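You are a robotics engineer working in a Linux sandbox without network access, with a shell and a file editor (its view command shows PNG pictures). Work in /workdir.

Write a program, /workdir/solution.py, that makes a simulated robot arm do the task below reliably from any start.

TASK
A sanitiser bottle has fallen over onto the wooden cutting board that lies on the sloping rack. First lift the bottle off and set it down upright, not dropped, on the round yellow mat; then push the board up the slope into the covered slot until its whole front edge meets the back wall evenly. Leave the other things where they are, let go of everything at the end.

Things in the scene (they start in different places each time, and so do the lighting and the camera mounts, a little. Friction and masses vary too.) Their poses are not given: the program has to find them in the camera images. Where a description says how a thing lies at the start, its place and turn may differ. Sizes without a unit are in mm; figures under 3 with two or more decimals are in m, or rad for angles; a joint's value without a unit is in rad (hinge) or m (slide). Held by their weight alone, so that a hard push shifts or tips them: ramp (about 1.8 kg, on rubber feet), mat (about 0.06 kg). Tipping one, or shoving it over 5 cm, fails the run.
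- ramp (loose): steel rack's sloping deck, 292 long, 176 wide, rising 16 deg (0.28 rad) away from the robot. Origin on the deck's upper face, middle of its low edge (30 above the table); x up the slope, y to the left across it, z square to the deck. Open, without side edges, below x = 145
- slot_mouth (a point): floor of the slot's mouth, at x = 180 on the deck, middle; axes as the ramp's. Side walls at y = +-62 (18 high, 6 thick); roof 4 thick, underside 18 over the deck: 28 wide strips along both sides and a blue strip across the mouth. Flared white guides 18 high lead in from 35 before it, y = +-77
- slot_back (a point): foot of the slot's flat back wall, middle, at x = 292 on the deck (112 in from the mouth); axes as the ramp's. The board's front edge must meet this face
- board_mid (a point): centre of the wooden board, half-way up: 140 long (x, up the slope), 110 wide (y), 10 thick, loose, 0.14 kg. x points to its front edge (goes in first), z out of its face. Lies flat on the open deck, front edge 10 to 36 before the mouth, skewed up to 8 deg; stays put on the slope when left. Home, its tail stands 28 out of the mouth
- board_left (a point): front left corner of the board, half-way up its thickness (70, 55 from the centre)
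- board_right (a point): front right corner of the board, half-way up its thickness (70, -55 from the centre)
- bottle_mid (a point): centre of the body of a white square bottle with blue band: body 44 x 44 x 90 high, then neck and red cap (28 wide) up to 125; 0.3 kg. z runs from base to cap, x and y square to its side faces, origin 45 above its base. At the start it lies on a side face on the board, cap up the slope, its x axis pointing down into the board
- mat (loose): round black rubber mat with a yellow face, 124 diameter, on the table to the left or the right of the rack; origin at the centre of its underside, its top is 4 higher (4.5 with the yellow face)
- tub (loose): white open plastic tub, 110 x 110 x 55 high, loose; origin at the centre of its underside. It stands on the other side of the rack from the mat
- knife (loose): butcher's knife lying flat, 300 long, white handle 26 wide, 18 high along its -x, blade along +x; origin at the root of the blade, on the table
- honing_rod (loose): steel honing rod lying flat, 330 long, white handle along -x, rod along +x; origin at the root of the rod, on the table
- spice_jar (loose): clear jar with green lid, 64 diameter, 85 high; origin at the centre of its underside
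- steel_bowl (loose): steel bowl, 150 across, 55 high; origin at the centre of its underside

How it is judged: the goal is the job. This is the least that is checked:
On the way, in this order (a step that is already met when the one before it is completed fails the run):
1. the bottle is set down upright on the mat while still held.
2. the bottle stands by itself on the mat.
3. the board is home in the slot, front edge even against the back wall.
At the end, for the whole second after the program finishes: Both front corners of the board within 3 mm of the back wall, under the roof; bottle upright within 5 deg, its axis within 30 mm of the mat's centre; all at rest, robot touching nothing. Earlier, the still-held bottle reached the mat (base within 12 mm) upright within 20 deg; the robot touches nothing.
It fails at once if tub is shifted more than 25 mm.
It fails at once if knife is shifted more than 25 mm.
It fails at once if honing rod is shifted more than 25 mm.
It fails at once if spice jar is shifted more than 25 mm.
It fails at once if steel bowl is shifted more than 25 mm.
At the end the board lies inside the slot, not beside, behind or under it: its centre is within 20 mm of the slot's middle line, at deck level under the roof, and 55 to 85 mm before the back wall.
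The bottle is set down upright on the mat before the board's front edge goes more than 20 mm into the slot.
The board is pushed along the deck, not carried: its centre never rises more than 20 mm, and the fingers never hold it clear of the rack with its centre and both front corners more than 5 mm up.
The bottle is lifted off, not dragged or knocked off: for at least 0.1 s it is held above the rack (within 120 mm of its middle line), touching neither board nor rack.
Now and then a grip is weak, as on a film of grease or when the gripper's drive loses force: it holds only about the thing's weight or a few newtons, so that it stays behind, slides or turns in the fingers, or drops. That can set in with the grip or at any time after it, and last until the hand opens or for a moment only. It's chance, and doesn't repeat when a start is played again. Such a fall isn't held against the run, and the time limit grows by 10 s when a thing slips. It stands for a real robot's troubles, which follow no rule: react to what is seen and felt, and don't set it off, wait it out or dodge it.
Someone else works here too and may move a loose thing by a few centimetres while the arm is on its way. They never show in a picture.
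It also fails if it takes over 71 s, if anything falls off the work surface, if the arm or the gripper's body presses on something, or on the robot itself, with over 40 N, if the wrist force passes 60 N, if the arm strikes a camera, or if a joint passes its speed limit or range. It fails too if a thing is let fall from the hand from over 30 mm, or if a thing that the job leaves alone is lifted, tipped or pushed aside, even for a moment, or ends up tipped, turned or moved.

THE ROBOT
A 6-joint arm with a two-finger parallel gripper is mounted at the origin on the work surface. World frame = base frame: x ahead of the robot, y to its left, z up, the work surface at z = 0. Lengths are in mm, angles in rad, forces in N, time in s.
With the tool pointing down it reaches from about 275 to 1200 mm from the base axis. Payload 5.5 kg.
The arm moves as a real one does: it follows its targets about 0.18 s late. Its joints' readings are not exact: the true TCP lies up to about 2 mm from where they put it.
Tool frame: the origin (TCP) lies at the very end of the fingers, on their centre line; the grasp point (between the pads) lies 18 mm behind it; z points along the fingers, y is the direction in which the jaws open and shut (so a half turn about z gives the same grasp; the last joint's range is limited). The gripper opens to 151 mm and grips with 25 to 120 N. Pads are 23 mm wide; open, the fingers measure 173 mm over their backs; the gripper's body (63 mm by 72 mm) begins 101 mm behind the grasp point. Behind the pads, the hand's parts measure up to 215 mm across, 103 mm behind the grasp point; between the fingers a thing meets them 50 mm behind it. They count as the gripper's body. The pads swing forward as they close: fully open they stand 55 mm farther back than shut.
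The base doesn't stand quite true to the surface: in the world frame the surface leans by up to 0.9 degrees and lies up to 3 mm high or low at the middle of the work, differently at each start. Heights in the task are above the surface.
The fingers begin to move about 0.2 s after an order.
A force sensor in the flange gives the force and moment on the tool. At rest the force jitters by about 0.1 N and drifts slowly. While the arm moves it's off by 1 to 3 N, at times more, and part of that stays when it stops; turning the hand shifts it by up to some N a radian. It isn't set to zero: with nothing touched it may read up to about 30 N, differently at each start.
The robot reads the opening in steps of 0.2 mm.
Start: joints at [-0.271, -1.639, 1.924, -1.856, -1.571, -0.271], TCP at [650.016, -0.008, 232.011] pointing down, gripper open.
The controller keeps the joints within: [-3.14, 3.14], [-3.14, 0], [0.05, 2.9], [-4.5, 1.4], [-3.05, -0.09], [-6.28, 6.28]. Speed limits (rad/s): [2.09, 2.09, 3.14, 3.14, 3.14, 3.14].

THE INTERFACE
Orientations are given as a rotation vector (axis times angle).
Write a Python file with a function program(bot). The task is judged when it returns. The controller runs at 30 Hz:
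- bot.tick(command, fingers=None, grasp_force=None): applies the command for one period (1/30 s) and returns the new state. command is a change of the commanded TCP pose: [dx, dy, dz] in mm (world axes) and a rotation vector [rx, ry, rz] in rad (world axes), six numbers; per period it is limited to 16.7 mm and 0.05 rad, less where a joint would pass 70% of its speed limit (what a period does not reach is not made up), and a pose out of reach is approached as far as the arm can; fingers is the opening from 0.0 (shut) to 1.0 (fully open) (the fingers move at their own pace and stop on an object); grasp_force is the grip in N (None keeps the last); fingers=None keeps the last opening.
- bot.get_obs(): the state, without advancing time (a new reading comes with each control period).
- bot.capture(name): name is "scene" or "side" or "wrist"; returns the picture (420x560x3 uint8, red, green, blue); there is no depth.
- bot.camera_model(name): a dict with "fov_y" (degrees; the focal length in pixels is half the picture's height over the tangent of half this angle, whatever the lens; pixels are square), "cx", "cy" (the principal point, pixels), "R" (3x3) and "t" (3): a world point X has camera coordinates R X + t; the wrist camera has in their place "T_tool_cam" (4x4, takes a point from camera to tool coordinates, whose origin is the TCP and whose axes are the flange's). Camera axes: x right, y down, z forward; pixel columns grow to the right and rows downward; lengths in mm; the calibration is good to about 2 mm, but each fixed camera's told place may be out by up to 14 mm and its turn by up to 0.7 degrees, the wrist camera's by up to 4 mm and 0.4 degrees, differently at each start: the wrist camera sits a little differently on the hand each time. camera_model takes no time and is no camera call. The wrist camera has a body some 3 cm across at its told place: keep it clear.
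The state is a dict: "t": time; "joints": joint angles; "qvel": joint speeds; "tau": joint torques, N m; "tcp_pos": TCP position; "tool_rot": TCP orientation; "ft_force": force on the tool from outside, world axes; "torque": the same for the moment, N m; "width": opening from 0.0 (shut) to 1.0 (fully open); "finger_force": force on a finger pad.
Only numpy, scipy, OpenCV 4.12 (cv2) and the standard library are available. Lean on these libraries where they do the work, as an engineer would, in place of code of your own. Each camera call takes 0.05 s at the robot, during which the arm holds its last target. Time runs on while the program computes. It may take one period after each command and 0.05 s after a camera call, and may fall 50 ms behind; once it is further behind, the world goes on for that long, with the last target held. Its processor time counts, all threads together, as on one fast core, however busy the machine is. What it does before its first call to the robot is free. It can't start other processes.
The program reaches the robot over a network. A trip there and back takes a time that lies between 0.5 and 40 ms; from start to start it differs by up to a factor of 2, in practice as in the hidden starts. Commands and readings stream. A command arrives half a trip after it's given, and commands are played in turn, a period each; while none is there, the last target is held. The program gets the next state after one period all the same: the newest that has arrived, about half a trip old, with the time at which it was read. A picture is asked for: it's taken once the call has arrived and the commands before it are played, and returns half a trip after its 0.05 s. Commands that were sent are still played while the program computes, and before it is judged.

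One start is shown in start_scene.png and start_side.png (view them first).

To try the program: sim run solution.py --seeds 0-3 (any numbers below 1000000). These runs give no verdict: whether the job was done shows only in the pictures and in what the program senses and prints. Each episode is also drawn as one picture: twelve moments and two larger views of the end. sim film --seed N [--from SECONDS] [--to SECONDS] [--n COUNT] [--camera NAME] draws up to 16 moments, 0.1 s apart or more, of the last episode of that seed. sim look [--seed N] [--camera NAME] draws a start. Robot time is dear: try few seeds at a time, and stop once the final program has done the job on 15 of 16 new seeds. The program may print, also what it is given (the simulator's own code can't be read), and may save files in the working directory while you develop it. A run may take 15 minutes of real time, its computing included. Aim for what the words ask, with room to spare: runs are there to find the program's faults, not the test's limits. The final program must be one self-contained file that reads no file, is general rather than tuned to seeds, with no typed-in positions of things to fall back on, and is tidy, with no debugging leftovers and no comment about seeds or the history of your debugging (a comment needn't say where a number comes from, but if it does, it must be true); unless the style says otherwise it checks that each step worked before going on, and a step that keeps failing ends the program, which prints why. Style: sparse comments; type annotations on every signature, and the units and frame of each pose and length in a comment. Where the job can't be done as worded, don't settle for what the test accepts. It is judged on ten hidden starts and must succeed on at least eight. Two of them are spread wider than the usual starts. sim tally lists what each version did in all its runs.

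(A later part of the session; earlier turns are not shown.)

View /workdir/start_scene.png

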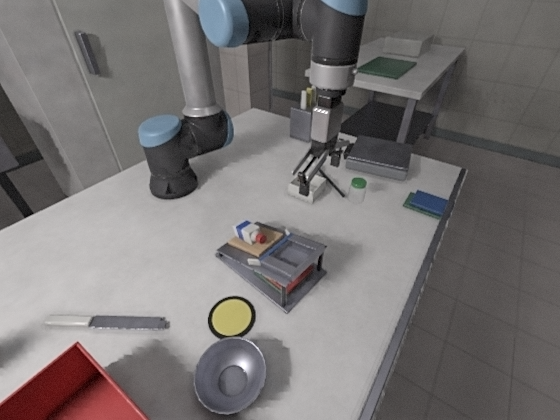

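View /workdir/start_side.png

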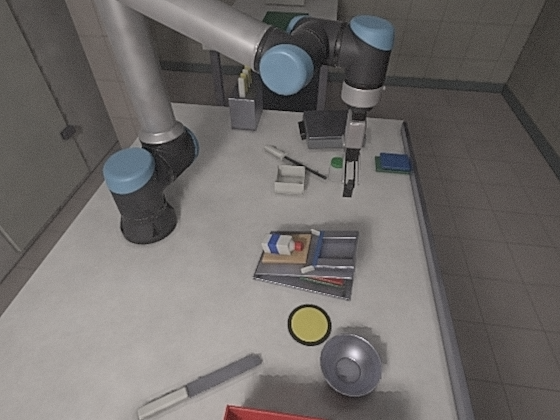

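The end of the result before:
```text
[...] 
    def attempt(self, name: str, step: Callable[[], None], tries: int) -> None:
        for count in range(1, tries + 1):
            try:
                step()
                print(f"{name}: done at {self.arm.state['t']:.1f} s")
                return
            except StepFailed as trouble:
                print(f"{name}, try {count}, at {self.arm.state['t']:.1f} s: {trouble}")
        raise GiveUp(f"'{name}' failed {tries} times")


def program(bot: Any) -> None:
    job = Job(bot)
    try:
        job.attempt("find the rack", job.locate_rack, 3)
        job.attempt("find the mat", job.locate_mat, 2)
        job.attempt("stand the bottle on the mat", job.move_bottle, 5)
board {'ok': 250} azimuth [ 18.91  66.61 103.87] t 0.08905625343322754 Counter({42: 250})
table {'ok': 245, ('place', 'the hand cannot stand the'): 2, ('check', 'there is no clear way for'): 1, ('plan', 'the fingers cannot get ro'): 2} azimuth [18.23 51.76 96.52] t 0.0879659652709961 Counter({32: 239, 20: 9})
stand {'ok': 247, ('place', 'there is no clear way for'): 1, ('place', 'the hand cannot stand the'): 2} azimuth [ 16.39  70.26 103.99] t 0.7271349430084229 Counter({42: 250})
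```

```bash
cd /workdir; sim run solution.py --seeds 5000-5007 | tee dev/final1.txt | grep -v -E "find the (rack|mat): done|done at"
```

```text
seed 5000: ran (41.41 s, 0.1 s of it while the program computed)
  peaks (forces smoothed over 0.04 s; joint_speed as a share of its limit): {'wrist_N': 9.38, 'joint_speed': 0.51}; upsets: ['mat was moved 32 mm at 1.4 s']
  printed:
    bottle: upright, 1 mm from the mat's centre
    board: front corners -0.6 and 0.5 mm from the back wall
    bottle: upright, 1 mm from the mat's centre
seed 5001: ran (40.09 s, 0.07 s of it while the program computed)
  peaks (forces smoothed over 0.04 s; joint_speed as a share of its limit): {'wrist_N': 8.68, 'joint_speed': 0.52}
  printed:
    bottle: upright, 1 mm from the mat's centre
    board: front corners -0.3 and 0.5 mm from the back wall
    bottle: upright, 1 mm from the mat's centre
seed 5002: ran (41.08 s, 0.06 s of it while the program computed)
  peaks (forces smoothed over 0.04 s; joint_speed as a share of its limit): {'wrist_N': 10.24, 'joint_speed': 0.52}; upsets: ['mat was moved 31 mm at 1.2 s']
  printed:
    bottle: upright, 2 mm from the mat's centre
    board: front corners -0.4 and -0.3 mm from the back wall
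    bottle: upright, 2 mm from the mat's centre
seed 5003: ran (42.13 s, 0.05 s of it while the program computed)
  peaks (forces smoothed over 0.04 s; joint_speed as a share of its limit): {'wrist_N': 11.91, 'joint_speed': 0.52}; upsets: ['mat was moved 25 mm at 1.7 s']
  printed:
    bottle: upright, 1 mm from the mat's centre
    board: front corners -0.3 and -0.1 mm from the back wall
    bottle: upright, 1 mm from the mat's centre
seed 5004: ran (42.12 s, 0.06 s of it while the program computed)
  peaks (forces smoothed over 0.04 s; joint_speed as a share of its limit): {'wrist_N': 12.54, 'joint_speed': 0.52}
  printed:
    bottle: upright, 1 mm from the mat's centre
    board: front corners -0.3 and -0.8 mm from the back wall
    bottle: upright, 1 mm from the mat's centre
seed 5005: ran (40.45 s, 0.05 s of it while the program computed)
  peaks (forces smoothed over 0.04 s; joint_speed as a share of its limit): {'wrist_N': 7.68, 'joint_speed': 0.46}
  printed:
    bottle: upright, 5 mm from the mat's centre
    board: front corners -0.4 and -0.2 mm from the back wall
    bottle: upright, 5 mm from the mat's centre
seed 5006: ran (42.78 s, 0.07 s of it while the program computed)
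  peaks (forces smoothed over 0.04 s; joint_speed as a share of its limit): {'wrist_N': 10.67, 'joint_speed': 0.44}
  printed:
    bottle: upright, 2 mm from the mat's centre
    board: front corners -0.6 and -0.9 mm from the back wall
    bottle: upright, 2 mm from the mat's centre
seed 5007: ran (41.31 s, 0.05 s of it while the program computed)
  peaks (forces smoothed over 0.04 s; joint_speed as a share of its limit): {'wrist_N': 7.84, 'joint_speed': 0.53}
  printed:
    bottle: upright, 2 mm from the mat's centre
    board: front corners -0.1 and -0.3 mm from the back wall
    bottle: upright, 2 mm from the mat's centre
seed 5000 drawn, picture: /workdir/pics/film_51_5000.png
seed 5001 drawn, picture: /workdir/pics/film_51_5001.png
seed 5002 drawn, picture: /workdir/pics/film_51_5002.png
seed 5003 drawn, picture: /workdir/pics/film_51_5003.png
seed 5004 drawn, picture: /workdir/pics/film_51_5004.png
seed 5005 drawn, picture: /workdir/pics/film_51_5005.png
seed 5006 drawn, picture: /workdir/pics/film_51_5006.png
seed 5007 drawn, picture: /workdir/pics/film_51_5007.png
8 run
```

```bash
cd /workdir; sim run solution.py --seeds 5008-5015 | tee dev/final2.txt | grep -v -E "find the (rack|mat): done|done at|drawn"; sim tally | tail -8; python3 - <<'E'
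import cv2,glob,numpy as np,os
ims=[]
for s in range(5000,5016):
    im=cv2.imread(glob.glob(f'/workdir/pics/film_*_{s}.png')[0]); a=im[675:,:600]; b=im[675+130:675+420,600+220:600+480]
    ims.append(np.hstack([cv2.resize(a,(387,290)),b]))
ims+=[0*ims[0]]*2
cv2.imwrite('/workdir/dev/m.png',np.vstack([np.hstack(ims[i:i+3]) for i in range(0,18,3)]))
E
```

View /workdir/dev/m.png

```text
seed 5008: ran (40.7 s, 0.06 s of it while the program computed)
  peaks (forces smoothed over 0.04 s; joint_speed as a share of its limit): {'wrist_N': 8.56, 'joint_speed': 0.51}
  printed:
    bottle: upright, 1 mm from the mat's centre
    board: front corners -0.7 and -0.2 mm from the back wall
    bottle: upright, 1 mm from the mat's centre
seed 5009: ran (41.81 s)
  peaks (forces smoothed over 0.04 s; joint_speed as a share of its limit): {'wrist_N': 14.7, 'joint_speed': 0.52}; upsets: ['mat was moved 29 mm at 1.7 s']
  printed:
    bottle: upright, 1 mm from the mat's centre
    board: front corners -0.2 and -0.7 mm from the back wall
    bottle: upright, 1 mm from the mat's centre
seed 5010: ran (45.43 s, 0.06 s of it while the program computed)
  peaks (forces smoothed over 0.04 s; joint_speed as a share of its limit): {'wrist_N': 7.46, 'joint_speed': 0.52}; upsets: ['mat was moved 34 mm at 1.7 s']
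  printed:
    bottle: upright, 2 mm from the mat's centre
    board: front corners 0.2 and 0.3 mm from the back wall
    bottle: upright, 2 mm from the mat's centre
seed 5011: ran (42.31 s, 0.07 s of it while the program computed)
  peaks (forces smoothed over 0.04 s; joint_speed as a share of its limit): {'wrist_N': 16.99, 'joint_speed': 0.52}
  printed:
    bottle: upright, 0 mm from the mat's centre
    board: front corners -0.6 and -0.3 mm from the back wall
    bottle: upright, 0 mm from the mat's centre
seed 5012: ran (42.71 s, 0.05 s of it while the program computed)
  peaks (forces smoothed over 0.04 s; joint_speed as a share of its limit): {'wrist_N': 7.07, 'joint_speed': 0.5}
  printed:
    bottle: upright, 2 mm from the mat's centre
    board: front corners -0.1 and 0.2 mm from the back wall
    bottle: upright, 2 mm from the mat's centre
seed 5013: ran (47.93 s, 0.07 s of it while the program computed)
  peaks (forces smoothed over 0.04 s; joint_speed as a share of its limit): {'wrist_N': 11.71, 'joint_speed': 0.52}; upsets: ['mat was moved 25 mm at 13.9 s']
  printed:
    bottle: upright, 1 mm from the mat's centre
    board: front corners -0.5 and -0.6 mm from the back wall
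    bottle: upright, 1 mm from the mat's centre
seed 5014: ran (40.01 s, 0.06 s of it while the program computed)
  peaks (forces smoothed over 0.04 s; joint_speed as a share of its limit): {'wrist_N': 6.96, 'joint_speed': 0.44}
  printed:
    bottle: upright, 5 mm from the mat's centre
    board: front corners 0.1 and 1.0 mm from the back wall
    bottle: upright, 5 mm from the mat's centre
seed 5015: ran (51.41 s, 0.14 s of it while the program computed)
  peaks (forces smoothed over 0.04 s; joint_speed as a share of its limit): {'wrist_N': 7.82, 'joint_speed': 0.5}; upsets: ['mat was moved 31 mm at 1.4 s']
  printed:
    stand the bottle on the mat, try 1, at 13.4 s: the bottle slid in the fingers on lifting
    bottle: upright, 3 mm from the mat's centre
    board: front corners -0.7 and -0.2 mm from the back wall
    bottle: upright, 3 mm from the mat's centre
8 run
version 8, dev/recorded.py: 8 runs, on seeds 11-18; peak wrist force 23 N, highest fall 0 mm, largest shift of a thing to be left alone 0 mm
version 9, dev/recorded.py: 3 runs, on seeds 12,17-18; peak wrist force 28 N, highest fall 0 mm, largest shift of a thing to be left alone 0 mm
version 10, dev/recorded.py: 3 runs, on seeds 20-22; peak wrist force 8 N, highest fall 47 mm, largest shift of a thing to be left alone 4 mm
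version 11, dev/recorded.py: 1 runs, on seeds 21; peak wrist force 6 N, highest fall 0 mm, largest shift of a thing to be left alone 4 mm
version 12, dev/recorded.py: 4 runs, on seeds 21,111,125,158; peak wrist force 9 N, highest fall 0 mm, largest shift of a thing to be left alone 0 mm
version 13, dev/recorded.py: 3 runs, on seeds 23-25; peak wrist force 31 N, highest fall 56 mm, largest shift of a thing to be left alone 4 mm
version 14, dev/recorded.py: 3 runs, on seeds 24,26-27; peak wrist force 20 N, highest fall 57 mm, largest shift of a thing to be left alone 0 mm
version 15, solution.py as it stands: 16 runs, on seeds 5000-5015; peak wrist force 17 N, highest fall 0 mm, largest shift of a thing to be left alone 0 mm
```

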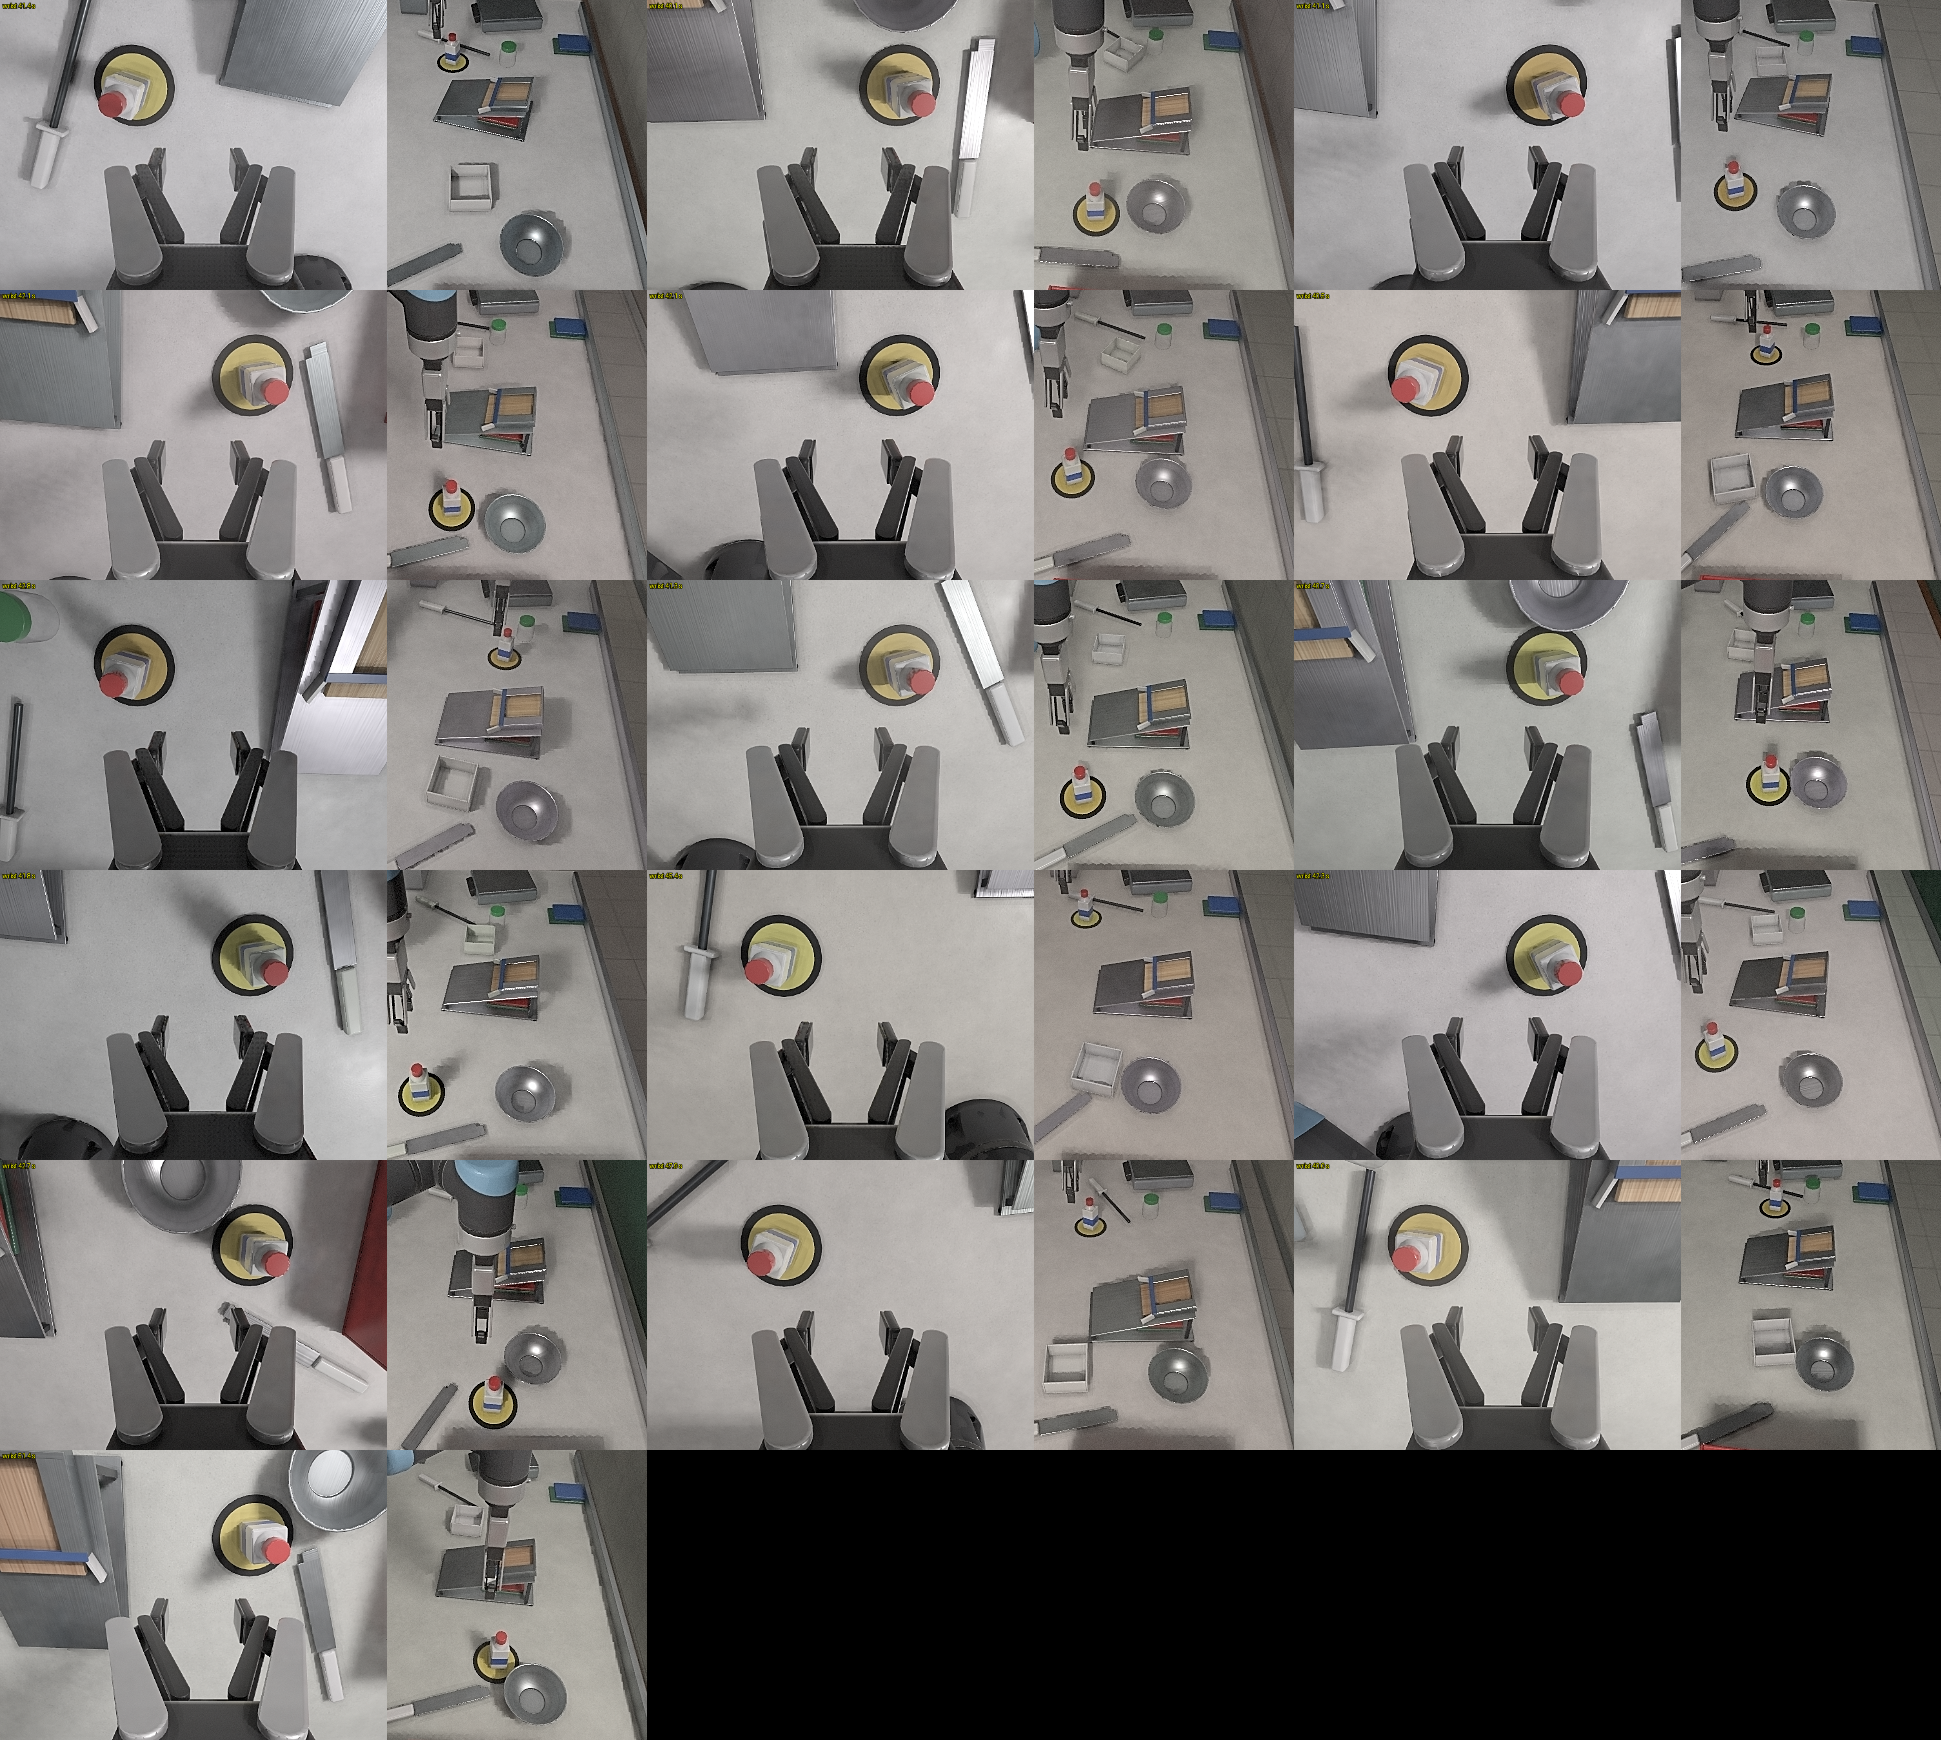

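```bash
cd /workdir; sim film --seed 5015 --from 9.3 --to 13.3 --n 12 --camera wrist; grep -c "find the rack, try" dev/final*.txt; ls -t pics | head -1
```

```text
picture: /workdir/pics/part_1_5015.png
dev/final1.txt:0
dev/final2.txt:0
part_1_5015.png
```

View /workdir/pics/part_1_5015.png

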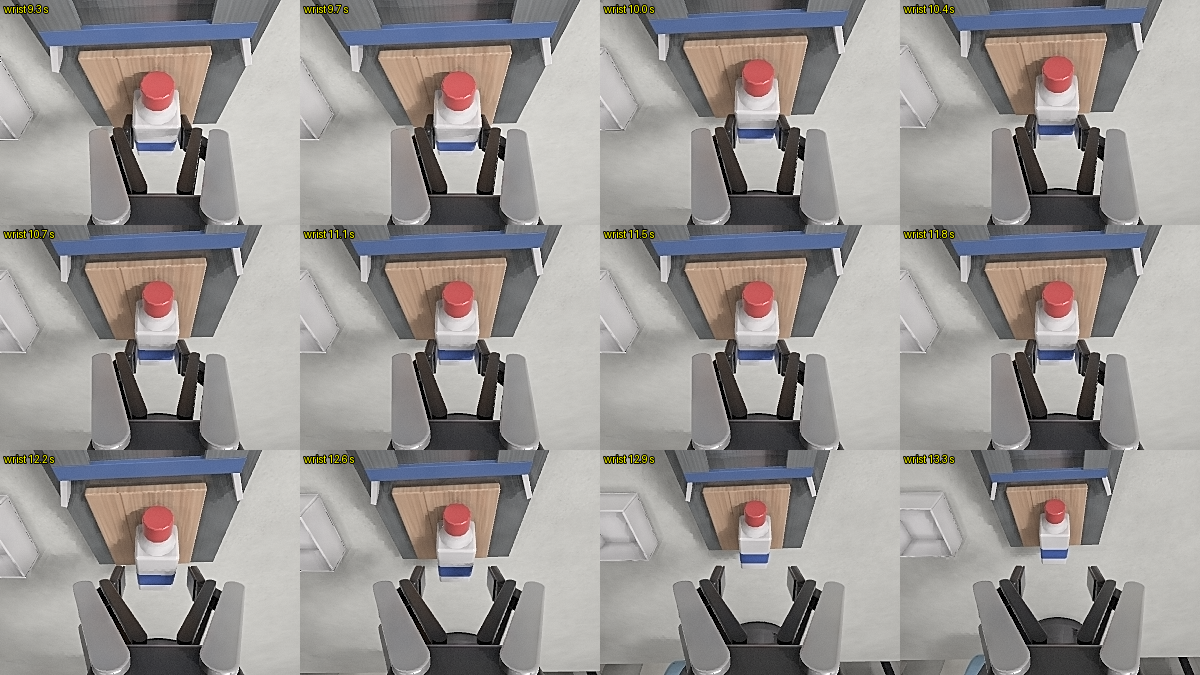

